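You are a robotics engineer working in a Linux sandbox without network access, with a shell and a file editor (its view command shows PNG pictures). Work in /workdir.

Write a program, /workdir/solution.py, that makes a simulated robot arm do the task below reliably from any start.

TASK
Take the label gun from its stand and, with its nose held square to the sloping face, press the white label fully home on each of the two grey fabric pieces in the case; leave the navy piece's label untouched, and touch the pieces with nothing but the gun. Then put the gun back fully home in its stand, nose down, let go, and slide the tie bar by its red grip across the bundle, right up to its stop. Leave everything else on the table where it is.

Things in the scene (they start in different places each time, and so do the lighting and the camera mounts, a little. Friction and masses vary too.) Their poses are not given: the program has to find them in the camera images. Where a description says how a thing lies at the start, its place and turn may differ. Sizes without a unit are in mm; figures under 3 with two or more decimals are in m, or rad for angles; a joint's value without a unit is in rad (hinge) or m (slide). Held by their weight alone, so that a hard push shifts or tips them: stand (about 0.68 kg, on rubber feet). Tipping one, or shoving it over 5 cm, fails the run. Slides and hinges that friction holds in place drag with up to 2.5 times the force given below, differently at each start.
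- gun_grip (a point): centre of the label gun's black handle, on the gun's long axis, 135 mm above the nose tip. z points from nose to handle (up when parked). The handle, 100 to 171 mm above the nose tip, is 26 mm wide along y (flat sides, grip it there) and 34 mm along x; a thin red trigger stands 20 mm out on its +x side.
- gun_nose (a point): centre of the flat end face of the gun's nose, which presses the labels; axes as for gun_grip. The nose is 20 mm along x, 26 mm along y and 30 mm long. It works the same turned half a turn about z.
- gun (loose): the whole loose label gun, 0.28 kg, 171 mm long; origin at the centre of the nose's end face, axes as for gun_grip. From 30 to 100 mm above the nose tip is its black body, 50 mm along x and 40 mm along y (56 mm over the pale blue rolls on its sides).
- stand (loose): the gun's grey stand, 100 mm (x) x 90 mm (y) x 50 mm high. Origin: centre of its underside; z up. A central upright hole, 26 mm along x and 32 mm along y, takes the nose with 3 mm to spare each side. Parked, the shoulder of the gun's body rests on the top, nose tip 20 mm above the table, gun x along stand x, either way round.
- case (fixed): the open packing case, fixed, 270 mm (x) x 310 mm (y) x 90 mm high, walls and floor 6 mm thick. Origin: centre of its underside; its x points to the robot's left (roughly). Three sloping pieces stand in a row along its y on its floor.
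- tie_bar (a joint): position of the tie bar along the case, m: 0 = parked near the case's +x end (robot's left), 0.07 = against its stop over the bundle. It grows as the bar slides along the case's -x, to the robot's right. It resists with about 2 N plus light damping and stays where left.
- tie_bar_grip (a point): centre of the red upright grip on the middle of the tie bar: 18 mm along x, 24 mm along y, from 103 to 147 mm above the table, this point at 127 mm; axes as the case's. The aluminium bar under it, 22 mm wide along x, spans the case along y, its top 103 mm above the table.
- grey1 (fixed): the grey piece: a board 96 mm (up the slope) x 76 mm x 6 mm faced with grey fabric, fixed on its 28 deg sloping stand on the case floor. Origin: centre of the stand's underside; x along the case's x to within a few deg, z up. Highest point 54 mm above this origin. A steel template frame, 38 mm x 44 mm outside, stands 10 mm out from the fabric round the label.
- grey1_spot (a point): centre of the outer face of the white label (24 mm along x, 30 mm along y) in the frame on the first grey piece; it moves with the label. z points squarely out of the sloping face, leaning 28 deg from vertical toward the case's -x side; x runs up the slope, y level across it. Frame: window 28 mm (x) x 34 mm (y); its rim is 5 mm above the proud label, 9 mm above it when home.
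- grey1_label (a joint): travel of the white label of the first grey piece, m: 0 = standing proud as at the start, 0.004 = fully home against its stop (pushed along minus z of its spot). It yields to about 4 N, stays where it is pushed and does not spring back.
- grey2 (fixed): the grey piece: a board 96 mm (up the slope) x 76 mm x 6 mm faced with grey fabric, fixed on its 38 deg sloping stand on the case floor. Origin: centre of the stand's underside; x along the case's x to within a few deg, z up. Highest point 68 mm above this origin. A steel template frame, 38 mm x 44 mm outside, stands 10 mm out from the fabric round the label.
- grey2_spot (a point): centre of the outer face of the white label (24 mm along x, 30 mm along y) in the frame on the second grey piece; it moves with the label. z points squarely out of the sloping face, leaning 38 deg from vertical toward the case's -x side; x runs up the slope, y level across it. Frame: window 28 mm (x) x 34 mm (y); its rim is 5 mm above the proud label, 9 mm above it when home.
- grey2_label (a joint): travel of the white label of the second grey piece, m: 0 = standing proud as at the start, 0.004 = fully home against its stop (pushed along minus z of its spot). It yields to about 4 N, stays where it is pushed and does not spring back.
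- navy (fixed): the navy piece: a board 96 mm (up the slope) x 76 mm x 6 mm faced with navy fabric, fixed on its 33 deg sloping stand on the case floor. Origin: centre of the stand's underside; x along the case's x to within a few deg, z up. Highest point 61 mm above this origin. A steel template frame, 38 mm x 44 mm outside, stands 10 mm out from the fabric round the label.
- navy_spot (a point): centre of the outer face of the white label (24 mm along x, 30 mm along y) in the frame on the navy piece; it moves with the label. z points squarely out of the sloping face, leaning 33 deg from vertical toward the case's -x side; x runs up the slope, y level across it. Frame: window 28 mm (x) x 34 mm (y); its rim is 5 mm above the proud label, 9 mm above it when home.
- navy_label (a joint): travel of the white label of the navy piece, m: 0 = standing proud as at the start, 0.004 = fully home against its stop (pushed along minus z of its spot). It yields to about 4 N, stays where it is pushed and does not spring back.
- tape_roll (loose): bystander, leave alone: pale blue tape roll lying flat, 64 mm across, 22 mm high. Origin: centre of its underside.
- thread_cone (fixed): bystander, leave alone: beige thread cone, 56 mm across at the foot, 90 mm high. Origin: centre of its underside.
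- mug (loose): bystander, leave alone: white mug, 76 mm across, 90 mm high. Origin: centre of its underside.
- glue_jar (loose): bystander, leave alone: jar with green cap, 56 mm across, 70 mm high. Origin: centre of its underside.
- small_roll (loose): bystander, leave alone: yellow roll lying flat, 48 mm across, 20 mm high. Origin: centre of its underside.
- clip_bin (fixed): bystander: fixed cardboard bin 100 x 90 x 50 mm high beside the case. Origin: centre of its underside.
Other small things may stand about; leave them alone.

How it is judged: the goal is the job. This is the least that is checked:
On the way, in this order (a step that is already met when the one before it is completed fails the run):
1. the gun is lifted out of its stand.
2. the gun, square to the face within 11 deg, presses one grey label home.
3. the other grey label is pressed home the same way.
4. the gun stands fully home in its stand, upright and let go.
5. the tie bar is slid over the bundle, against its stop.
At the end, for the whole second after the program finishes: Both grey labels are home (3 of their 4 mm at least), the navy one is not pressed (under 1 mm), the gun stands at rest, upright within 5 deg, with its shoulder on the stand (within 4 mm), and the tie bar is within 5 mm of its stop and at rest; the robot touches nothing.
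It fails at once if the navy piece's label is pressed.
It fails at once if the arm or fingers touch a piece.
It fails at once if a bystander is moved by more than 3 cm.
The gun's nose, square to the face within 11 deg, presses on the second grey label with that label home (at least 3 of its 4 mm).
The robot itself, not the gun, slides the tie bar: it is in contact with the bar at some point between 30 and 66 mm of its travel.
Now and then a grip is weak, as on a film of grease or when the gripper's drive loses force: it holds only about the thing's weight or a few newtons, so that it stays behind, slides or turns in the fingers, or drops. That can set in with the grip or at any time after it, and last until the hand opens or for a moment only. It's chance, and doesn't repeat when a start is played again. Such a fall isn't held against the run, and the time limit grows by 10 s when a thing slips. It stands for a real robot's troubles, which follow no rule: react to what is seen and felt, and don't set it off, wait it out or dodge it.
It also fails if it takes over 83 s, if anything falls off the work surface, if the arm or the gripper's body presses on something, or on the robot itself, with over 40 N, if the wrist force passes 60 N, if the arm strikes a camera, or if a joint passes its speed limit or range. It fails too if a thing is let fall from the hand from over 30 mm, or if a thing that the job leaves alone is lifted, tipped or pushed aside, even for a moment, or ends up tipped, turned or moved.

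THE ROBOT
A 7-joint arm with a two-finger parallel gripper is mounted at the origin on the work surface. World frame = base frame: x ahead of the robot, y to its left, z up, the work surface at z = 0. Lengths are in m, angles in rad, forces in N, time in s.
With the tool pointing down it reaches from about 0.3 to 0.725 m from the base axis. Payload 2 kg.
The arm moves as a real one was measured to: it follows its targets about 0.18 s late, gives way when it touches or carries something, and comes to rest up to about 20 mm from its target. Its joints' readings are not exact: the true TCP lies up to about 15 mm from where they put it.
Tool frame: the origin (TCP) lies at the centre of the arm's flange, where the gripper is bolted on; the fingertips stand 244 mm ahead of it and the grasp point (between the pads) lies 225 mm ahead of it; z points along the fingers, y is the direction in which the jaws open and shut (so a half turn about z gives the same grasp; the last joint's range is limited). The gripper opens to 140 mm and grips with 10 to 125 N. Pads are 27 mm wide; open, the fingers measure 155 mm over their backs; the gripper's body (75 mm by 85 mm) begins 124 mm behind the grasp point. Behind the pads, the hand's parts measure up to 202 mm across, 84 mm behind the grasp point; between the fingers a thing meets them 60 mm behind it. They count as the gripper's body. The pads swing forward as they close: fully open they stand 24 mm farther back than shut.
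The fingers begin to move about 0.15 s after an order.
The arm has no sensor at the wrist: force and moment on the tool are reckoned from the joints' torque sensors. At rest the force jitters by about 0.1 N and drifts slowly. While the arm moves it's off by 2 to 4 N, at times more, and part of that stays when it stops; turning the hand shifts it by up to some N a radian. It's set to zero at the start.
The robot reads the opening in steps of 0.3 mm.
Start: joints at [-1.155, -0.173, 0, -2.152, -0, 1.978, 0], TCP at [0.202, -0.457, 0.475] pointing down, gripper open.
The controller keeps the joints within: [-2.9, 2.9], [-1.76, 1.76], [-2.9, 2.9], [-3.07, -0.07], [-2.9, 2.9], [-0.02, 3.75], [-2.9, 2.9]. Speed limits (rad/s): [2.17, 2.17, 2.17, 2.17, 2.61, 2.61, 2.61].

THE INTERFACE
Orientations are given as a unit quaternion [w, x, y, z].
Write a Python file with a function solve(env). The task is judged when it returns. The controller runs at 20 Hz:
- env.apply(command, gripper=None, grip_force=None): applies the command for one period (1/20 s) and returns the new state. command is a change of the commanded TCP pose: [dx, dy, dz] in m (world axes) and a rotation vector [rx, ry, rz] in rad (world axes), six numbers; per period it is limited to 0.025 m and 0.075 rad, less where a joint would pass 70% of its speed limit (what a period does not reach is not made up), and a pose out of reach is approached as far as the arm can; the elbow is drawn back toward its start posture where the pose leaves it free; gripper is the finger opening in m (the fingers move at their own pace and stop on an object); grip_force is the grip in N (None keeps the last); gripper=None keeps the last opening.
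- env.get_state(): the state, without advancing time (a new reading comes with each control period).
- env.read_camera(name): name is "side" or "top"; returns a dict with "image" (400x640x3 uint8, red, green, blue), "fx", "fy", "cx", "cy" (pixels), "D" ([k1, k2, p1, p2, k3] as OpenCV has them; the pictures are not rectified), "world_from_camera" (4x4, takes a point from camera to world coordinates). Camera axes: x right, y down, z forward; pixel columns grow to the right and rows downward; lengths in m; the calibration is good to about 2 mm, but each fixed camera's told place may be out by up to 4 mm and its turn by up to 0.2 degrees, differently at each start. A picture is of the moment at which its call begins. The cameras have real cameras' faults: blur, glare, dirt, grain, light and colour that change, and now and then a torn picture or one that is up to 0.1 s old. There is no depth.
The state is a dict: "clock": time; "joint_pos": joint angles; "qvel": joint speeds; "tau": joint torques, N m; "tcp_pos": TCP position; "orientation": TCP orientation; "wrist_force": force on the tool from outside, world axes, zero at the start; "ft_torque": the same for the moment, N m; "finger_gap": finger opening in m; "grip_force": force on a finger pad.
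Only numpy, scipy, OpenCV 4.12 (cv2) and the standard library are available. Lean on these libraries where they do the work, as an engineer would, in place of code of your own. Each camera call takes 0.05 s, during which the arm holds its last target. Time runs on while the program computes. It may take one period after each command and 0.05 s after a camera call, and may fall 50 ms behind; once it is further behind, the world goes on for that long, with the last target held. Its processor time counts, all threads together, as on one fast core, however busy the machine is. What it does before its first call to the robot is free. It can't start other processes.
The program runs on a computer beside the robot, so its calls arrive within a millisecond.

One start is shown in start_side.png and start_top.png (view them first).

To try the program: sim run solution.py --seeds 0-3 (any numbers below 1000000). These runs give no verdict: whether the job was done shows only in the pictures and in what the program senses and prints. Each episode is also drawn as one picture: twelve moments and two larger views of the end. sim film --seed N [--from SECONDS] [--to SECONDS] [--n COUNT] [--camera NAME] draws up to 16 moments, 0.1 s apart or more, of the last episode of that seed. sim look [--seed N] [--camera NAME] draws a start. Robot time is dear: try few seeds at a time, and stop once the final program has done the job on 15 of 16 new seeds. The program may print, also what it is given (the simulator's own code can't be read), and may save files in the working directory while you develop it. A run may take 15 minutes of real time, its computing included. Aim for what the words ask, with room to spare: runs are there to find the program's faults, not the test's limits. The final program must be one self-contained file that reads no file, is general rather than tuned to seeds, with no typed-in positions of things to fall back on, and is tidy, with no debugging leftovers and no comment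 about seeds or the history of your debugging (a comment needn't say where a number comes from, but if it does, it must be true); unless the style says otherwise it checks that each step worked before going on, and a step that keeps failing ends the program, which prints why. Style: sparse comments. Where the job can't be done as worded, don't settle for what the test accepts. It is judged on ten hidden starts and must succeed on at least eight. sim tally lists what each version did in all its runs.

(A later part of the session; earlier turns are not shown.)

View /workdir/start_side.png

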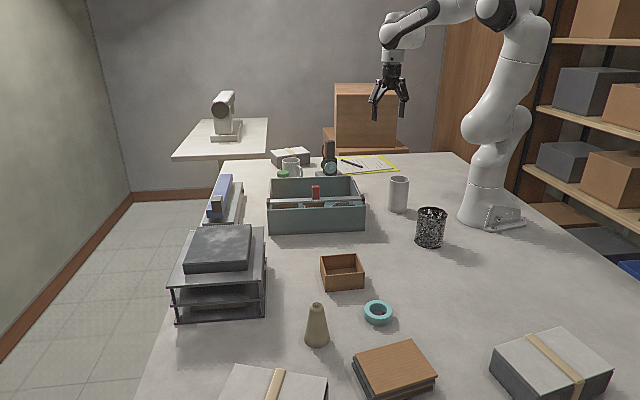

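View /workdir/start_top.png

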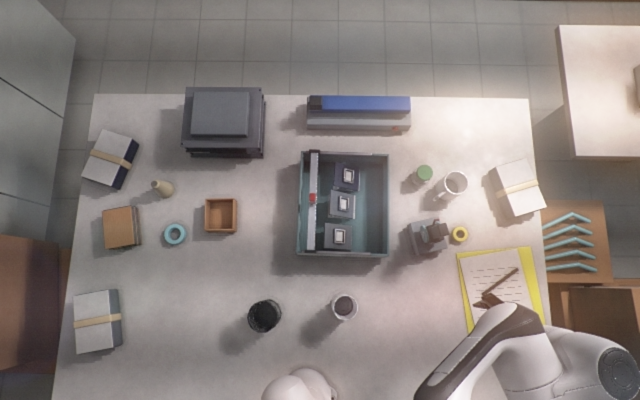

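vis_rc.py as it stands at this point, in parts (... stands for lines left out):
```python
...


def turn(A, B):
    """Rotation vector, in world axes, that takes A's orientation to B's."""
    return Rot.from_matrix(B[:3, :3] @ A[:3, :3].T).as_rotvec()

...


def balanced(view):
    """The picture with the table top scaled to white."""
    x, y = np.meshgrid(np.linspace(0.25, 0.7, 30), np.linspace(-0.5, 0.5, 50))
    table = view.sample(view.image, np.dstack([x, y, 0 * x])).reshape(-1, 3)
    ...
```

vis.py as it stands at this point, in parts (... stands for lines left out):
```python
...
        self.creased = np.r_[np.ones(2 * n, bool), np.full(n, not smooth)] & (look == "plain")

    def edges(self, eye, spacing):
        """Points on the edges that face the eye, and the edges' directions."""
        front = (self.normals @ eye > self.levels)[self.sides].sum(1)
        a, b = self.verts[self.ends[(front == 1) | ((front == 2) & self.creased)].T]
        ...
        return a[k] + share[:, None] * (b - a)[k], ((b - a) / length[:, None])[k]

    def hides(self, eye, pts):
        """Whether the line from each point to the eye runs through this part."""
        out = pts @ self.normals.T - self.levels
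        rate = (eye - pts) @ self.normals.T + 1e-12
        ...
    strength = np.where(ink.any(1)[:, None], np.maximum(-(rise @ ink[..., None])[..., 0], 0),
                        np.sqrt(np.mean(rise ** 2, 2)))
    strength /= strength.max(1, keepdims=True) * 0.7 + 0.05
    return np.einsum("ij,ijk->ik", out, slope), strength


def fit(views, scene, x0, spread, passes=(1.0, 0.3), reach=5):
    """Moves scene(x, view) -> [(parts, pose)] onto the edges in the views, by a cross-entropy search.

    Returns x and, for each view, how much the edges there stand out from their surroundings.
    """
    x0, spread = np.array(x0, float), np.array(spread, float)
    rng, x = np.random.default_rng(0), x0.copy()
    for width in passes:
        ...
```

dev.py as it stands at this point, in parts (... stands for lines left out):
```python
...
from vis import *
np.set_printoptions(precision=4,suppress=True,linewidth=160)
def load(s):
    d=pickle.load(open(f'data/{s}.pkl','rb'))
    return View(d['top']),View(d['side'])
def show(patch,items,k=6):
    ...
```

```bash
cd /workdir; cat > solution.py <<'E'
"""Presses the two grey pieces' labels with the label gun, parks the gun and slides the tie bar shut.

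Things are located by fitting their edges to both cameras' pictures. The hand and the held gun are
located the same way before each fine move, which takes out the error of the arm's own readings.
"""
from collections import deque

import cv2
import numpy as np
from numpy.linalg import inv, norm
from scipy.spatial.transform import Rotation as Rot

cv2.setNumThreads(1)

MM = 1e-3
DT = 0.05
UP = np.array([0.0, 0.0, 1.0])


class Failure(Exception):
    pass


def note(*args):
    pass


# ---------------------------------------------------------------- geometry

def pose(p=(0, 0, 0), r=(0, 0, 0)):
    T = np.eye(4)
    T[:3, :3] = cv2.Rodrigues(np.array(r, float))[0]
    T[:3, 3] = p
    return T


def planar(x, y, yaw, z=0.0):
    return pose((x, y, z), (0, 0, yaw))


def above(height):
    return pose((0, 0, height))


def carry(T, pts):
    return np.asarray(pts) @ T[:3, :3].T + T[:3, 3]


def yaw_of(T):
    return np.arctan2(T[1, 0], T[0, 0])


def turn(A, B):
    """Rotation vector, in world axes, that takes A's orientation to B's."""
    return Rot.from_matrix(B[:3, :3] @ A[:3, :3].T).as_rotvec()


def nudged(T, p=(0, 0, 0), r=(0, 0, 0)):
    """T turned about its own origin and shifted, both in world axes."""
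    out = pose(r=r) @ T
    out[:3, 3] = T[:3, 3] + p
    return out


def grid(T, xs, ys):
    x, y = np.meshgrid(xs, ys, indexing="ij")
    return carry(T, np.dstack([x, y, 0 * x]))


def capped(v, size):
    return v * min(1.0, size / (norm(v) + 1e-12))


# ---------------------------------------------------------------- models, in mm

INK = {"dark": (-0.33, -0.33, -0.33), "bright": (0.33, 0.33, 0.33), "red": (0.6, -0.6, -0.6)}


class Part:
    """A convex prism between two matching rings of corners.

    Its look says which edges are sought: "plain" all, "outline" the outline against anything, a key
    of INK the outline against something unlike that colour, "mask" none (it only hides others).
    """

    def __init__(self, ring0, ring1, look="plain", weight=1.0, smooth=False):
        n = len(ring0)
        v = np.vstack([ring0, ring1]) * MM
        i = np.arange(n)
        j = (i + 1) % n
        faces = [i, i + n] + list(np.c_[i, j, j + n, i + n])
        normals = np.array([np.cross(v[f[1]] - v[f[0]], v[f[2]] - v[f[1]]) for f in faces])
        mids = np.array([v[f].mean(0) for f in faces])
        self.verts, self.centre, self.look, self.weight = v, v.mean(0), look, weight
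        outward = np.sign(np.sum(normals * (mids - self.centre), 1))
        self.normals = normals * (outward / norm(normals, axis=1))[:, None]
        self.levels = np.sum(self.normals * mids, 1)
        self.ends = np.vstack([np.c_[i, j], np.c_[i + n, j + n], np.c_[j, j + n]])
        self.sides = np.vstack([np.c_[0 * i, i + 2], np.c_[0 * i + 1, i + 2], np.c_[i + 2, j + 2]])
        self.creased = np.r_[np.ones(2 * n, bool), np.full(n, not smooth)] & (look == "plain")

    def edges(self, eye, spacing):
        """Points on the edges that face the eye, and the edges' directions."""
        front = (self.normals @ eye > self.levels)[self.sides].sum(1)
        a, b = self.verts[self.ends[(front == 1) | ((front == 2) & self.creased)].T]
        length = norm(b - a, axis=1)
        count = np.maximum(1, np.rint(length / spacing).astype(int))
        k = np.repeat(np.arange(len(count)), count)
        share = (np.arange(len(k)) - (np.cumsum(count) - count)[k] + 0.5) / count[k]
        return a[k] + share[:, None] * (b - a)[k], ((b - a) / length[:, None])[k]

    def hides(self, eye, pts):
        """Whether the line from each point to the eye runs through this part."""
        rate = (eye - pts) @ self.normals.T + 1e-12
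        t = (self.levels - pts @ self.normals.T) / rate
        return np.where(rate > 0, t, 1).min(1) > np.where(rate < 0, t, 0).max(1) + 2e-4


def box(x, y, z, look="plain", weight=1.0):
    ring = [(x[0], y[0]), (x[1], y[0]), (x[1], y[1]), (x[0], y[1])]
    return Part([(a, b, z[0]) for a, b in ring], [(a, b, z[1]) for a, b in ring], look, weight)


def pair(x, y, z, look):
    return [box(x, (s * y[0], s * y[1]), z, look) for s in (-1, 1)]


def discs(radius, y):
    t = np.arange(24) * np.pi / 12
    return [Part(*[np.c_[6 + radius * np.cos(t), np.full(24, s * v), 67 + radius * np.sin(t)] for v in y], smooth=True)
            for s in (-1, 1)]


def rod(a, b):
    ring = 2.5 * np.array([(-1, -1, 0), (1, -1, 0), (1, 1, 0), (-1, 1, 0)])
    return Part(ring + a, ring + b, "red")


def fingers(gap):
    """The pads in the tool frame, and the linkage that may hide them."""
    half = gap / MM / 2
    tip = 144 + np.sqrt(100 ** 2 - (half - 5) ** 2)
    return (pair((-13.5, 13.5), (half, half + 7.5), (tip - 65, tip), "dark")
            + pair((-9, 9), (half + 6, half + 14), (tip - 66, tip - 33), "mask")
            + pair((-16, 16), (half - 3, half + 28), (tip - 110, tip - 62), "mask"))


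GUN = [box((-10, 10), (-13, 13), (0, 30), "outline"), box((-25, 25), (-20, 20), (30, 100), "dark"),
       box((-17, 17), (-13, 13), (100, 171), "dark"),
       rod((24, 0, 97), (34, 0, 125)), rod((34, 0, 125), (30, 0, 156))] + discs(26, (20, 26)) + discs(10.5, (26, 28))
STAND = [box((-50, 50), (-45, 45), (0, 50))]
CASE = [box((-135, 135), (-155, 155), (0, 90))] + pair((-80, 120), (148, 156), (90, 94), "mask")
BAR = [box((-11, 11), (-147, 147), (99, 103), "outline"), box((-9, 9), (-12, 12), (103, 147), "red", 3.0)]
BAR += pair((-16, 16), (147, 156), (93, 106), "dark")
BAR_MASK = [box((-12, 12), (-156, 156), (97, 104), "mask"), box((-11, 11), (-14, 14), (103, 149), "mask")]
WALLS = pair((-135, 135), (143, 156), (0, 94), "mask")
WALLS += [box((129 * s, 135 * s), (-155, 155), (0, 92), "mask") for s in (-1, 1)]
# A piece's frame is that of its proud label's face.
PIECE = [box((-12, 12), (-15, 15), (-0.1, 0), "bright", 3.0), box((-48, 48), (-38, 38), (-5.1, -5), "outline"),
         box((-19, -14), (-22, 22), (-5, 5), "mask"), box((14, 19), (-22, 22), (-5, 5), "mask")]
PIECE += pair((-14, 14), (17, 22), (-5, 5), "mask")

GREY_SLOPES, NAVY_SLOPE = (28, 38), 33
LABEL_TRAVEL = 0.004
PARKED_NOSE = 0.02
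STAND_TOP = 0.05
BAR_PARKED = 0.107
BAR_STOP = BAR_PARKED - 0.07


def label_pose(x, y, yaw, slope):
    a = np.radians(slope)
    return planar(x, y, yaw, (10 + 48 * np.sin(a) + 11 * np.cos(a)) * MM) @ pose(r=(0, -a, 0))


# ---------------------------------------------------------------- vision

class View:
    """The median of three pictures, with the camera's calibration."""

    def __init__(self, shots, shift=(0, 0, 0)):
        a, b, c = (s["image"] for s in shots[:3])
        self.image = cv2.max(cv2.min(a, b), cv2.min(cv2.max(a, b), c)).astype(np.float32) / 255
        s = shots[0]
        self.f, self.c, self.D = np.array([s["fx"], s["fy"]]), np.array([s["cx"], s["cy"]]), s["D"]
        T = np.array(s["world_from_camera"])
        self.R, self.eye = T[:3, :3], T[:3, 3] + shift

    def project(self, pts):
        q = (np.asarray(pts) - self.eye) @ self.R
        x, y = q[..., 0] / q[..., 2], q[..., 1] / q[..., 2]
        k1, k2, p1, p2, k3 = self.D
        r = x * x + y * y
        g = 1 + r * (k1 + r * (k2 + r * k3))
        return np.stack([x * g + 2 * p1 * x * y + p2 * (r + 2 * x * x),
                         y * g + 2 * p2 * x * y + p1 * (r + 2 * y * y)], -1) * self.f + self.c

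    def sample(self, image, pts):
        uv = self.project(pts).astype(np.float32)
        return cv2.remap(image, uv, None, cv2.INTER_LINEAR, borderMode=cv2.BORDER_REPLICATE)

    def balanced(self):
        """The picture with the table top scaled to white."""
        table = self.sample(self.image, grid(np.eye(4), np.linspace(0.25, 0.7, 30), np.linspace(-0.5, 0.5, 50)))
        grey = table.sum(2)
        lo, hi = np.percentile(grey, (45, 80))
        return self.image / np.median(table[(grey >= lo) & (grey <= hi)], 0)


PROFILE_STEP = 0.25


def edge_evidence(view, scene, x, spread, reach):
    """For each visible edge point: the pixels it moves per spread of x, and the edge strength across it."""
    items = scene(x, view)
    moved = [scene(x + d, view) for d in np.diag(spread * 0.05)]
    eyes = [carry(inv(T), view.eye) for _, T in items]
    columns = []
    for n, (parts, T) in enumerate(items):
        parts = [p for p in parts if p.look != "mask"]
        if not parts:
            continue
        found = [p.edges(eyes[n], 2 * norm(eyes[n]) / view.f[0]) for p in parts]
        pts, dirs = (np.vstack(c) for c in zip(*found))
        owner = np.repeat(np.arange(len(parts)), [len(f[0]) for f in found])
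        seen = np.ones(len(pts), bool)
        for (others, S), eye in zip(items, eyes):
            local = carry(inv(S) @ T, pts)
            for p in others:
                seen &= ~p.hides(eye, local)
        pts, dirs, owner = pts[seen], dirs[seen], owner[seen]
        uv = view.project(carry(T, pts))
        columns.append((uv, view.project(carry(T, pts + MM * dirs)) - uv,
                        view.project(carry(T, [p.centre for p in parts]))[owner] - uv,
                        np.array([INK.get(p.look, (0, 0, 0)) for p in parts], np.float32)[owner],
                        np.array([p.weight for p in parts])[owner],
                        np.stack([view.project(carry(m[n][1], pts)) - uv for m in moved], -1) / 0.05))
    uv, along, inward, ink, weight, motion = map(np.concatenate, zip(*columns))
    offsets = np.arange(-reach - 0.5, reach + 0.51, PROFILE_STEP)
    if not len(uv):
        return np.zeros((1, len(x))), np.zeros((1, len(offsets) - 4))
    along /= norm(along, axis=1, keepdims=True) + 1e-12
    out = along[:, ::-1] * (1, -1)
    out *= -np.sign(np.sum(out * inward, 1))[:, None]
    line = uv[:, None] + offsets[:, None] * out[:, None]
    level = sum(cv2.remap(view.image, (line + t * along[:, None]).astype(np.float32), None, cv2.INTER_CUBIC,
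                          borderMode=cv2.BORDER_REPLICATE) for t in (-0.7, 0.7)) / 2
    rise = (level[:, 4:] - level[:, :-4]) / np.sqrt(np.abs(level).mean((1, 2), keepdims=True) + 0.05)
    strength = np.where(ink.any(1)[:, None], np.maximum(-(rise @ ink[..., None])[..., 0], 0),
                        np.sqrt(np.mean(rise ** 2, 2)))
    strength *= weight[:, None] / (strength.max(1, keepdims=True) * 0.7 + 0.05)
    return np.einsum("ij,ijk->ik", out, motion), strength


def fit(views, scene, start, spread, passes=((1.0, 5), (0.3, 3))):
    """Moves scene(x, view) -> [(parts, pose)] onto the edges in the views, by a cross-entropy search.

    A pass is a search width, in spreads, and a reach in pixels. Returns x and, for each view, how far
    the edges under the model stand out from their surroundings (about 0 for none).
    """
    start, spread = np.array(start, float), np.array(spread, float)
    rng, x = np.random.default_rng(0), start
    for width, reach in passes:
        found = [edge_evidence(v, scene, x, spread, reach) for v in views]
        motion, strength = (np.vstack(c).astype(np.float32) for c in zip(*found))
        strength -= strength.mean(1, keepdims=True)
        strength[:, [0, -1]] = 0
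        rows = np.arange(len(motion), dtype=np.float32)

        def support(table, steps):
            cols = (steps.astype(np.float32) @ motion.T + reach) / PROFILE_STEP
            return cv2.remap(table, cols, np.tile(rows, (len(cols), 1)), cv2.INTER_LINEAR)

        mean, cov = np.zeros(len(x)), np.eye(len(x)) * width ** 2
        for count in [100 * reach] * 3 + [200] * 7:
            steps = mean + rng.standard_normal((count, len(x))) @ np.linalg.cholesky(cov).T
            blur = 0.4 * np.sqrt(np.mean(np.sum((motion @ cov) * motion, 1)))
            table = cv2.GaussianBlur(strength, (0, 1), np.clip(blur, 0.1, 1.2) / PROFILE_STEP)
            score = support(table, steps).sum(1) - 0.5 * np.sum((steps + (x - start) / spread) ** 2, 1)
            best = steps[np.argsort(-score)[:25]]
            mean, cov = best.mean(0), 0.25 * cov + 0.75 * np.cov(best.T).reshape(cov.shape)
        x = x + mean * spread
        each = np.split(support(strength, mean[None])[0], np.cumsum([len(f[0]) for f in found])[:-1])
    note("fit", views, scene, x)
    return x, np.array([e.mean() for e in each])


def tealness(rgb):
    return (np.minimum(rgb[..., 1], rgb[..., 2]) - rgb[..., 0]) / (rgb.mean(-1) + 0.15)


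def redness(rgb):
    return (rgb[..., 0] - np.maximum(rgb[..., 1], rgb[..., 2])) / (rgb.mean(-1) + 0.15)


def spot_case(top):
    """Rough x, y and yaw of the case: a teal rectangle of its size."""
    teal = np.clip(tealness(top.balanced()), -0.02, 0.08)
    axis, found = np.arange(-80, 81) * 0.005, []
    for yaw in np.radians(np.arange(60, 121, 2)):
        pts = grid(planar(0.5, 0, yaw, 0.09), axis, axis)
        flat = top.sample(teal, pts)
        outer, whole, core = (cv2.boxFilter(flat, -1, (63 + k, 55 + k), normalize=False) for k in (8, 0, -10))
        score = (2 * whole - outer - 0.7 * core)[35:-35, 35:-35]
        i, j = np.unravel_index(score.argmax(), score.shape)
        found.append((score[i, j], *pts[i + 35, j + 35, :2], yaw))
    return np.array(max(found)[1:])


def colour_maps(view):
    rgb = view.balanced()
    grey, teal = rgb.mean(2), tealness(rgb)
    return (np.clip(1.6 - 2.2 * grey, 0, 1) * np.clip(1.5 - 8 * np.abs(teal), 0, 1),
            np.clip(teal * 7, 0, 1) * np.clip(grey * 2, 0, 1),
            cv2.dilate(np.clip(redness(rgb) * 4, 0, 1), np.ones((3, 3), np.uint8)))


def gun_marks(view, poses, maps):
    """How well each gun pose puts its black handle, pale blue roll and red trigger on those colours."""
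    R, p = poses[:, :3, :3], poses[:, :3, 3]
    near = np.ones((len(p), 1, 3))
    near[:, 0, 1] = np.sign(np.sum(R[:, :, 1] * (view.eye - p), 1))
    marks = ([(0, 0, 105), (-9, 0, 125), (9, 0, 125), (0, 0, 145), (-9, 0, 162), (9, 0, 162)],
             [(6 + 19 * np.cos(t), 26, 67 + 19 * np.sin(t)) for t in np.arange(6) * np.pi / 3],
             [(33, 0, 122), (33, 0, 137), (31, 0, 152)])
    return sum(w * view.sample(image, (near * pts * MM) @ R.transpose(0, 2, 1) + p[:, None]).mean(1)
               for w, image, pts in zip((1, 1, 0.7), maps, marks))


def spot_gun(views, case):
    """Rough x, y and yaw of the parked gun."""
    maps = [colour_maps(v) for v in views]
    xy = grid(np.eye(4), np.arange(0.25, 0.76, 0.006), np.arange(-0.6, 0.6, 0.006)).reshape(-1, 3)
    xy = xy[np.any(np.abs(carry(inv(case), xy)[:, :2]) > (0.17, 0.19), 1)]
    handle = xy[:, None] + np.outer((0.125, 0.15, 0.175), UP)
    black = np.minimum(*[v.sample(m[0], handle).mean(1) for v, m in zip(views, maps)])
    xy = xy[np.argsort(-black)[:400]]
    yaws = np.radians(np.arange(0, 360, 10))
    poses = np.tile([planar(0, 0, a, PARKED_NOSE) for a in yaws], (len(xy), 1, 1))
    poses[:, :2, 3] = np.repeat(xy[:, :2], len(yaws), 0)
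    best = poses[sum(gun_marks(v, poses, m) for v, m in zip(views, maps)).argmax()]
    return np.array([best[0, 3], best[1, 3], yaw_of(best)])


def spot_labels(top, case):
    """Rough places of the three labels: white patches in a row along the case."""
    ys = np.arange(-135, 136, 1.5) * MM
    pts = grid(case @ above(0.047), np.arange(-60, 61, 1.5) * MM, ys)
    white = np.sqrt(top.sample(top.image, pts).min(2))
    score = cv2.blur(white, (17, 13)) - cv2.blur(white, (41, 37))
    score[:, np.abs(ys) > 0.115] = -1
    found = []
    for _ in range(3):
        i, j = np.unravel_index(score.argmax(), score.shape)
        found.append(pts[i, j])
        score[:, np.abs(ys - ys[j]) < 0.06] = -1
    return found


def find_grey_labels(top, case):
    """Poses of the two grey pieces' labels."""
    rgb = top.balanced()

    def fitted(spot, slope):
        height = label_pose(0, 0, 0, slope)[2, 3]
        start = top.eye + (spot - top.eye) * (height - top.eye[2]) / (spot[2] - top.eye[2])
        x, quality = fit([top], lambda x, _: [(PIECE, label_pose(*x, slope)), (WALLS, case)],
                         (*start[:2], yaw_of(case)), (0.003, 0.003, 0.04))
        return label_pose(*x, slope), quality[0]

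    def colour(label, xs):
        pts = grid(label @ above(-0.005), np.array(xs) * MM, np.linspace(-28, 18, 12) * MM)
        return np.median(top.sample(rgb, pts).reshape(-1, 3), 0)

    spots = spot_labels(top, case)
    fabric = np.array([colour(fitted(s, NAVY_SLOPE)[0], (-42, -38, -34, -30, 30, 34, 38, 42)) for s in spots])
    level = fabric.mean(1)
    navy = np.log(np.maximum((fabric[:, 2] - fabric[:, 1]) / level, 0.02) / level)
    order = np.argsort(navy)
    if navy[order[2]] - navy[order[1]] < 0.15:
        raise Failure("cannot tell the navy piece from the grey ones")

    fits = [[fitted(spots[i], slope) for slope in GREY_SLOPES] for i in order[:2]]
    # The steeper board is shorter seen from above, and leaves a strip of its bright base showing.
    strip = [colour(steep[0], (-53, -51))[0] / colour(steep[0], (-42, -38))[0] for _, steep in fits]
    steepness = [steep[1] - flat[1] + 0.3 * s for (flat, steep), s in zip(fits, strip)]
    note("pieces", navy, strip, steepness)
    steep = int(np.argmax(steepness))
    chosen = [fits[1 - steep][0], fits[steep][1]]
    if min(quality for _, quality in chosen) < 0.15:
        raise Failure("cannot make out the grey pieces' labels")
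    return [label for label, _ in chosen]


def survey(top, side):
    """Poses of the case and the stand, the bar's place, and the shift that aligns the side camera with the top one."""
    case = spot_case(top)
    gun = spot_gun([top, side], planar(*case))

    def seen_by(view, shift, items):
        return [(parts, pose(-shift) @ T if view is side else T) for parts, T in items]

    def case_items(x):
        return [(CASE, planar(*x[:3])), (BAR, planar(*x[:3]) @ pose((x[3], 0, 0)))]

    def gun_items(x):
        return [(STAND, planar(*x)), (GUN, planar(*x, PARKED_NOSE))]

    c, case_seen = fit([top, side], lambda x, v: seen_by(v, x[4:], case_items(x)), (*case, 0.1, 0, 0, 0),
                       (0.004, 0.004, 0.02, 0.005, 0.004, 0.002, 0.004))
    g, gun_seen = fit([top, side], lambda x, v: seen_by(v, c[4:] + x[3:], gun_items(x[:3])) + [(WALLS, planar(*c[:3]))],
                      (*gun, 0, 0, 0), (0.005, 0.005, 0.2, 0.002, 0.001, 0.002), ((1, 5), (0.5, 3), (0.2, 3)))
    note("survey", c, case_seen, g, gun_seen)
    if case_seen.mean() < 0.15:
        raise Failure("cannot find the case")
    if gun_seen.mean() < 0.18:
        raise Failure("cannot find the gun in its stand")
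    return planar(*c[:3]), c[3], planar(*g[:3]), c[4:], c[4:] + g[3:]


# ---------------------------------------------------------------- arm

DOWN = pose(r=(np.pi, 0, 0))
GRASP_POINT = above(0.225) @ DOWN


class Arm:
    """Servos a working frame, fixed to the hand, along paths given in the cameras' world."""

    def __init__(self, env):
        self.env = env
        self.state = env.get_state()
        self.tool = GRASP_POINT
        self.error = np.zeros(3)
        self.command = self.reading()
        self.targets = deque([self.command] * 5, maxlen=5)
        self.forces = deque([self.state["wrist_force"]] * 4, maxlen=4)
        self.trim, self.twist = np.zeros(3), np.zeros(3)
        self.gap, self.grip = None, None

    def reading(self):
        T = pose(self.state["tcp_pos"])
        T[:3, :3] = Rot.from_quat(self.state["orientation"], scalar_first=True).as_matrix()
        return T

    def flange(self):
        return pose(self.error) @ self.reading()

    def frame(self):
        return self.flange() @ self.tool

    def target(self):
        return pose(self.error) @ self.targets[-1] @ self.tool

    def force(self):
        return np.mean(self.forces, 0)

    def step(self, target, loose=None):
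        """One period. The trims work off friction and sag, except along the directions in `loose`."""
        self.targets.append(pose(-self.error) @ target @ inv(self.tool))
        due = pose(self.error) @ self.targets[0] @ self.tool
        miss, tilt = due[:3, 3] - self.frame()[:3, 3], turn(self.frame(), due)
        calm = 1 / (1 + (norm(target[:3, 3] - due[:3, 3]) / 0.012) ** 2 + (norm(turn(due, target)) / 0.05) ** 2)
        if loose is not None:
            miss = miss - np.transpose(loose) @ (loose @ miss)
        else:
            self.twist = capped(self.twist + calm * 1.5 * DT * (tilt - capped(tilt, 0.012)), 0.06)
        miss = calm * capped(miss, 0.008)
        self.trim = capped(self.trim + 4.0 * DT * miss, 0.04)
        command = nudged(target, self.trim + 0.5 * miss - self.error, self.twist) @ inv(self.tool)
        move = capped(command[:3, 3] - self.command[:3, 3], 0.024)
        spin = capped(turn(self.command, command), 0.072)
        self.command = nudged(self.command, move, spin)
        self.state = self.env.apply(np.r_[move, spin], gripper=self.gap, grip_force=self.grip)
        self.forces.append(self.state["wrist_force"])
        note("step", self, target)

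    def move(self, *goals, speed=0.4, stop=None):
        """Runs through the goals, rounding the corners. Returns False if stop() cut it short."""
        poses = [self.target(), *goals]
        legs, begin, last = [], 0.0, 0.0
        for A, B in zip(poses, poses[1:]):
            shift, spin = B[:3, 3] - A[:3, 3], turn(A, B)
            reach = max(norm(shift), norm((B @ inv(self.tool) - A @ inv(self.tool))[:3, 3]))
            time = max(1.5 * reach / speed, 1.5 * norm(spin) / 1.25, np.sqrt(6 * reach / 1.5), 0.1)
            begin -= 0.35 * min(time, last)
            legs.append((begin, time, shift, spin))
            begin, last = begin + time, time
        for t in np.arange(DT, begin + DT, DT):
            T = poses[0]
            for start, time, shift, spin in legs:
                u = np.clip((t - start) / time, 0, 1)
                u = u * u * (3 - 2 * u)
                T = nudged(T, u * shift, u * spin)
            self.step(T)
            if stop and stop():
                return False
        return True

    def hold(self, seconds, loose=None):
        for _ in range(round(seconds / DT)):
            self.step(self.target(), loose)

    def settle(self, tolerance=0.001, patience=1.5):
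        target, trail = self.target(), deque(maxlen=4)
        for _ in range(round(patience / DT)):
            self.step(target)
            trail.append(self.frame()[:3, 3])
            if len(trail) == 4 and norm(trail[-1] - target[:3, 3]) < tolerance > norm(trail[-1] - trail[0]):
                return

    def push(self, direction, distance, force, speed=0.03):
        """Advances until the force is met or the target has gone the distance. Returns the force felt."""
        start, zero = self.target(), self.force()
        for travel in np.arange(0, distance, speed * DT):
            self.step(nudged(start, travel * direction), loose=direction[None])
            felt = (zero - self.force()) @ direction
            if felt > force or norm(self.force() - zero) > 35:
                break
        self.hold(0.25, loose=direction[None])
        return (zero - self.force()) @ direction

    def set_fingers(self, gap, grip=None):
        self.gap, self.grip = gap, grip
        gaps = deque(maxlen=3)
        for n in range(40):
            self.step(self.target(), loose=np.eye(3))
            gaps.append(self.state["finger_gap"])
            if n > 5 and np.ptp(gaps) < 0.0004:
                break
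        return self.state["finger_gap"]


# ---------------------------------------------------------------- task

GRIP_HEIGHT = 0.130
HANDLE_WIDTH = 0.026
TRAVEL_HEIGHT = 0.18


class Job:
    def __init__(self, env):
        self.env, self.arm = env, Arm(env)
        top, side = self.look(np.zeros(3))
        self.case, self.bar, self.stand, self.case_shift, self.stand_shift = survey(top, side)
        self.labels = find_grey_labels(top, self.case)
        self.held = None

    def look(self, shift):
        shots = [[self.env.read_camera(name) for name in ("top", "side")] for _ in range(3)]
        self.arm.state = self.env.get_state()
        top, side = zip(*shots)
        note("look", shots, shift, self)
        return View(top), View(side, shift)

    def fixtures(self):
        return [(WALLS, self.case), (BAR_MASK, self.case @ pose((self.bar, 0, 0)))]

    def sight_hand(self, views, spread):
        arm = self.arm
        parts, flange = fingers(arm.state["finger_gap"]), arm.flange()
        x, quality = fit(views, lambda x, _: [(parts, pose(x) @ flange)], np.zeros(3), np.ones(3) * spread,
                         ((1, 3 + round(spread * 1000)), (0.002 / spread, 3)))
        note("hand", arm.error + x, x, quality)
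        arm.error = arm.error + x

    def sight_gun(self, views, spread, slip=(0.002, 0.002, 0.02)):
        arm = self.arm
        parts, flange = fingers(arm.state["finger_gap"]), arm.flange()
        pivot = above(GRIP_HEIGHT)

        def in_hand(x):
            return arm.tool @ pivot @ pose((x[3], 0, x[4]), (0, x[5], 0)) @ inv(pivot)

        def scene(x, _):
            hand = nudged(flange @ arm.tool, x[:3], x[6:]) @ inv(arm.tool)
            return [(parts, hand), (GUN, hand @ in_hand(x))] + self.fixtures()

        x, quality = fit(views, scene, np.zeros(9), (spread, spread, spread, *slip, 0.01, 0.01, 0.01),
                         ((1, 3 + round(spread * 1000)), (0.4, 3), (0.2, 3)))
        gun = scene(x, None)[1][1]
        arm.tool = in_hand(x)
        arm.error = arm.error + gun[:3, 3] - arm.frame()[:3, 3]
        note("gun", arm.error, x, quality)
        return gun

    def take_gun(self):
        arm = self.arm
        grip = self.stand @ above(PARKED_NOSE + GRIP_HEIGHT)
        hover = grip @ above(0.085)
        arm.gap = 0.08
        lean = -np.sign(grip[1, 3]) * 0.35
        arm.move(nudged(hover, 0.01 * UP, (lean, 0, 0)))
        arm.settle(0.003)
        self.sight_hand(self.look(self.stand_shift), 0.006)
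        arm.move(hover)
        arm.settle(0.002)
        self.sight_hand(self.look(self.stand_shift)[1:], 0.002)
        arm.move(grip, speed=0.15)
        arm.settle()
        gap = arm.set_fingers(0.0, 70)
        note("gap", gap, arm.force())
        self.stand_error = arm.error
        arm.tool = GRASP_POINT @ above(-GRIP_HEIGHT)
        arm.move(arm.target() @ above(0.06), speed=0.15)
        arm.settle(0.003)
        self.sight_gun(self.look(self.stand_shift)[1:], 0.001)

    def press(self, label):
        arm = self.arm
        arm.settle(0.003)
        self.sight_gun(self.look(self.case_shift), 0.005)
        arm.move(label @ above(0.012), speed=0.1)
        arm.settle()
        self.sight_gun(self.look(self.case_shift), 0.0015)
        arm.move(label @ above(0.012), speed=0.1)
        arm.settle()
        felt = arm.push(-label[:3, 2], 0.05, 15)
        note("pressed", felt, (inv(label) @ arm.frame())[:3, 3], np.degrees(turn(label, arm.frame())))
        keep = arm.tool, arm.error
        gun = self.sight_gun(self.look(self.case_shift), 0.002)
        arm.tool, arm.error = keep
        note("seen", (inv(label) @ gun)[:3, 3], np.degrees(turn(label, gun)))
        arm.move(label @ above(0.035), speed=0.15)

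    def park_gun(self):
        arm = self.arm
        arm.error = self.stand_error
        hover = self.stand @ above(STAND_TOP + 0.02)
        arm.move(nudged(arm.target(), (TRAVEL_HEIGHT - arm.target()[2, 3]) * UP), self.stand @ above(TRAVEL_HEIGHT), hover)
        arm.settle(0.002)
        self.sight_gun(self.look(self.stand_shift)[1:], 0.001)
        arm.move(self.stand @ above(STAND_TOP + 0.006))
        arm.settle()
        felt = arm.push(-UP, 0.06, 6, 0.04)
        note("parked", felt, (inv(self.stand) @ arm.frame())[:3, 3])
        arm.move(arm.frame())
        arm.set_fingers(0.07)
        arm.tool = GRASP_POINT
        arm.move(nudged(arm.target(), 0.09 * UP), speed=0.25)

    def slide_bar(self):
        arm = self.arm
        grip = self.case @ pose((self.bar, 0, 0.135), (0, 0, -np.pi / 2))
        arm.move(grip @ above(0.1), grip @ above(0.055))
        arm.settle(0.003)
        self.sight_hand(self.look(self.case_shift)[1:], 0.004)
        arm.move(grip, speed=0.15)
        arm.settle(0.002)
        arm.set_fingers(0.0, 30)
        felt = arm.push(-self.case[:3, 0], 0.11, 14, 0.05)
        note("slid", felt, (inv(self.case) @ arm.frame())[:3, 3])
        arm.move(arm.frame())
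        arm.set_fingers(0.06)
        up = nudged(arm.target(), 0.08 * UP)
        arm.move(up, nudged(up, (-0.05, -0.25, 0.02)))
        views = self.look(self.case_shift)
        x, quality = fit(views, lambda x, _: [(BAR, self.case @ pose((x[0], 0, 0)))], [BAR_STOP], [0.005])
        note("bar", x, quality)

    def run(self):
        arm = self.arm
        self.take_gun()
        first, second = self.labels
        hover = first @ above(0.035)
        arm.move(nudged(arm.target(), (TRAVEL_HEIGHT - arm.target()[2, 3]) * UP),
                 nudged(hover, (TRAVEL_HEIGHT - hover[2, 3]) * UP), hover)
        self.press(first)
        arm.move(second @ above(0.035))
        self.press(second)
        self.park_gun()
        self.slide_bar()


def solve(env):
    try:
        Job(env).run()
    except Failure as failure:
        print("Stopped:", failure)
E
cat > hook.py <<'E'


import pickle as _pk, time as _t
_L={'steps':[],'looks':[],'fits':[],'notes':[]}
_E=[None]
def note(tag,*a):
    if tag=='step':
        arm,target=a;_L['steps'].append((arm.state,target,arm.frame(),arm.trim.copy(),arm.twist.copy()))
    elif tag=='look':
        j=a[2];_L['looks'].append(dict(shots=a[0],shift=a[1],state=j.arm.state,error=j.arm.error,tool=j.arm.tool,job={k:v for k,v in vars(j).items() if k not in('env','arm')}))
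    elif tag=='fit':
        views,scene,x=a
        _L['fits'].append((len(_L['looks'])-1,[(v.eye[2]>1,[([vars(p) for p in ps],T) for ps,T in scene(x,v)]) for v in views]))
    else:
        with np.printoptions(precision=4,suppress=True,linewidth=200): print('%.1f'%_E[0].get_state()['clock'],tag,*[np.array(x) if not isinstance(x,(str,float)) else (round(x,4) if isinstance(x,float) else x) for x in a])
_solve=solve
def solve(env):
    _E[0]=env
    try: _solve(env)
    finally:
        tag=int(_t.time()*1000)+int(abs(_L['looks'][0]['shots'][0][0]['world_from_camera'][0][0])*1e6)
        print('LOG',tag);_pk.dump(_L,open(f'logs/t{tag}.pkl','wb'))
E
cat > go.sh <<'E'
#!/bin/bash
cd /workdir; cat ${2:-solution.py} hook.py > trial.py; sim run trial.py --seeds $1 > run.log 2>&1
python3 - <<'P'
import re,os
t=open('run.log').read()
for blk in re.split(r'(?m)^(?=seed \d+: )',t):
    m=re.match(r'seed (\d+)',blk);g=re.search(r'LOG (\d+)',blk)
    if m and g: os.rename(f'logs/t{g[1]}.pkl',f'logs/{m[1]}.pkl'); open(f'logs/{m[1]}.txt','w').write(blk)
P
grep -v -e 'drawn, picture' -e LOG run.log
E
chmod +x go.sh
cat > dev.py <<'E'
import pickle,time,sys
import solution as S
from solution import *
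np.set_printoptions(precision=4,suppress=True,linewidth=180)
def load(s):
    d=pickle.load(open(f'data/{s}.pkl','rb'))
    return View(d['top']),View(d['side'])
def tile(ims,n,name='z.png'):
    h=max(i.shape[0] for i in ims);w=max(i.shape[1] for i in ims)
    ims=[cv2.copyMakeBorder(np.ascontiguousarray(i),0,h-i.shape[0],0,w-i.shape[1],0) for i in ims]
    while len(ims)%n: ims.append(0*ims[0])
    cv2.imwrite(name,np.vstack([np.hstack(ims[i:i+n]) for i in range(0,len(ims),n)]))
def over(view,items,size=400,margin=10,draw=True):
    P=[]
    for parts,T in items:
        eye=carry(inv(T),view.eye)
        for p in parts:
            if p.look=='mask': continue
            w=carry(T,p.edges(eye,0.0012)[0]); seen=np.ones(len(w),bool)
            for o,S_ in items:
                for q in o: seen&=~q.hides(carry(inv(S_),view.eye),carry(inv(S_),w))
            P.append(view.project(w[seen]))
    P=np.vstack(P); c=((P.min(0)+P.max(0))/2).astype(int); r=int(np.ptp(P,axis=0).max()/2)+margin; lo=np.maximum(c-r,0)
    im=view.image[lo[1]:lo[1]+2*r,lo[0]:lo[0]+2*r,::-1]; im=(im/np.percentile(im,99))**0.75;k=size/(2*r)
    im=cv2.resize(np.clip(im*255,0,255).astype(np.uint8),None,fx=k,fy=k,interpolation=cv2.INTER_CUBIC)
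    q=np.rint((P-lo+.5)*k-.5).astype(int); q=q[(q>=0).all(1)&(q[:,0]<im.shape[1])&(q[:,1]<im.shape[0])]
    if draw: im[q[:,1],q[:,0]]=(0,255,255)
    return im
def mk(d):
    p=Part.__new__(Part);p.__dict__.update(d);return p
def views_of(l):
    t,s=zip(*l['shots']);return View(t),View(s,l['shift'])
def log(s): return pickle.load(open(f'logs/{s}.pkl','rb'))
E
cat > fits.py <<'E'
from dev import *
L=log(sys.argv[1]);ims=[];t0,t1=(float(a) for a in (sys.argv[2:4] or (0.5,999)))
last={}
for k,vs in L['fits']: last[k]=vs
for k,vs in last.items():
    l=L['looks'][k]
    if not t0<l['state']['clock']<t1: continue
    top,side=views_of(l)
    items=[([mk(p) for p in ps],T) for ps,T in vs[0][1]]
    for v in (top,side):
        im=over(v,items,330);cv2.putText(im,'%.1f'%l['state']['clock'],(3,18),0,.6,(0,0,255),2);ims.append(im)
tile(ims,6)
E
cat > t8.py <<'E'
from dev import *
def nt(tag,*a):
    if tag=='pieces': print(s,*[np.array(x) for x in a],end=' ')
    if tag=='survey': print(a[1],a[3],a[2][3:]*1000,end=' ')
S.note=nt
ims=[]
for s in range(28):
    top,side=load(s);t=time.process_time();r=survey(top,side);L=find_grey_labels(top,r[0]);print(round(time.process_time()-t,2))
    ims+=[over(top,[(PIECE,l)],230,4) for l in L]
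tile(ims,10)
E
export OMP_NUM_THREADS=1 OPENBLAS_NUM_THREADS=1; python3 t8.py
```

View /workdir/z.png

```text
[0.3665 0.5785] [0.211  0.4027] [1.5097 0.9457 0.4237] 0 [ 0.6205 -1.4427 -1.8005] [1.0115 2.038 ] [0.2842 0.735 ] 0.3
[0.3826 0.4424] [0.2324 0.5044] [0.586  1.2594 2.0269] 1 [ 0.1735 -2.1449 -2.1693] [2.148  1.1619] [0.6416 0.2766] 0.3
[0.3759 0.4845] [0.3478 0.5897] [0.1955 0.1855 1.3706] 2 [ 1.4963 -1.3731 -1.6502] [1.8818 1.0306] [0.6045 0.2406] 0.29
[0.4534 0.5156] [0.2857 0.5088] [-0.1536 -0.1627  2.5896] 3 [ 0.9218 -1.9643 -2.0586] [1.9128 1.0625] [0.7049 0.3074] 0.29
[0.4466 0.5264] [0.2072 0.4005] [ 1.1115 -0.6954  0.9626] 4 [ 1.2558 -1.5858 -2.0057] [1.4758 0.9845] [0.5555 0.1607] 0.28
[0.4552 0.4769] [0.2819 0.4703] [2.4054 0.0821 0.9883] 5 [ 0.6018 -1.2094 -1.2556] [1.6384 1.0102] [0.5419 0.2721] 0.3
[0.4939 0.639 ] [0.2183 0.5933] [ 1.0376  0.5191 -1.0081] 6 [ 1.8622 -1.5016 -1.2212] [0.9903 1.5483] [0.1678 0.5362] 0.31
[0.4812 0.5566] [0.2592 0.4692] [-0.9474  0.1159  1.2012] 7 [ 0.7785 -1.7983 -1.6236] [0.9555 1.7193] [0.265  0.5947] 0.31
[0.3832 0.5179] [0.2176 0.5348] [-0.4951  0.1775 -1.3048] 8 [ 0.7114 -1.3047 -1.0845] [1.4256 0.9951] [0.5559 0.1401] 0.29
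[0.4586 0.4154] [0.314 0.446] [-1.7425  0.2483  0.8501] 9 [ 0.3073 -2.4504 -1.9024] [1.0157 1.469 ] [0.2489 0.5346] 0.29
[0.3822 0.4984] [0.239  0.4464] [1.7878 0.3302 0.9199] 10 [ 0.9438 -1.2949 -1.2694] [1.0095 1.8782] [0.1601 0.5611] 0.29
[0.4014 0.5749] [0.1726 0.5643] [ 0.9618  0.1447 -1.0478] 11 [-0.8001 -2.6568 -2.5768] [0.987  1.2819] [0.1258 0.463 ] 0.28
[0.3954 0.5871] [0.2352 0.4184] [ 1.377  -0.6569  1.6375] 12 [-1.7038 -2.3545 -2.1995] [1.4703 0.9824] [0.6051 0.2016] 0.25
[0.4427 0.485 ] [0.2841 0.52  ] [0.8137 0.4728 1.2287] 13 [ 0.0266 -1.697  -1.8741] [0.8999 1.0674] [0.1838 0.2881] 0.26
[0.5589 0.5297] [0.2875 0.4688] [-0.3646  0.783  -1.6113] 14 [-0.0334 -1.9299 -2.1862] [1.5264 1.0034] [0.6644 0.1379] 0.27
[0.4737 0.5598] [0.3208 0.4938] [ 0.9383  0.3964 -1.1098] 15 [ 0.0403 -2.1912 -2.2535] [1.5997 1.0225] [0.6944 0.2373] 0.26
[0.4442 0.5759] [0.244  0.4622] [3.4444 0.7824 3.4871] 16 [-0.6805 -2.4712 -2.6864] [1.4298 0.9966] [0.5878 0.0943] 0.29
[0.4703 0.5307] [0.2766 0.4431] [-0.6412  0.2174  0.0204] 17 [ 1.7859 -1.814  -1.6696] [1.1574 1.7117] [0.3468 0.6212] 0.28
[0.5195 0.5321] [0.2692 0.5226] [-0.997   0.3512 -0.0413] 18 [ 0.9159 -1.0161 -1.1735] [1.3824 1.0049] [0.4375 0.236 ] 0.29
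[0.3964 0.6051] [0.2706 0.5295] [ 1.1137  0.2048 -0.3828] 19 [-0.9297 -2.3429 -2.4533] [1.3918 0.9856] [0.5835 0.0831] 0.32
[0.4256 0.6334] [0.3062 0.4754] [-0.4303  0.5037 -1.2198] 20 [ 0.9322 -1.2595 -1.1469] [1.5092 1.0133] [0.4742 0.188 ] 0.29
[0.4738 0.5851] [0.2574 0.4657] [-0.2456  0.2619  0.4539] 21 [ 0.9774 -1.7784 -1.7889] [1.5858 0.9614] [0.4424 0.2058] 0.27
[0.453  0.4911] [0.2099 0.5354] [-1.6155  0.3934 -0.0292] 22 [-1.6086 -0.7257 -1.1644] [1.1015 2.1722] [0.218  0.8607] 0.28
[0.4688 0.5846] [0.2729 0.5387] [2.0782 0.7294 0.1111] 23 [ 0.0771 -2.4249 -2.1462] [1.3009 0.9984] [0.5567 0.173 ] 0.27
[0.4088 0.4461] [0.3106 0.5981] [-0.0859  1.1568  2.5342] 24 [ 1.3449 -1.8869 -1.7565] [1.022  1.8336] [0.3189 0.6355] 0.28
[0.4877 0.5825] [0.2248 0.4936] [-0.     -0.1247  2.0536] 25 [-0.2184 -2.812  -2.7372] [0.99   1.3587] [0.1718 0.5699] 0.26
[0.4981 0.5328] [0.1847 0.6009] [-2.4941  0.4411 -0.5741] 26 [ 1.1339 -1.5998 -1.2202] [1.0064 1.6439] [0.2941 0.4823] 0.25
[0.4602 0.5372] [0.2979 0.5039] [ 0.2738 -0.1024  0.6258] 27 [ 0.6111 -1.4008 -1.6991] [1.4939 1.0405] [0.5476 0.144 ] 0.25
```

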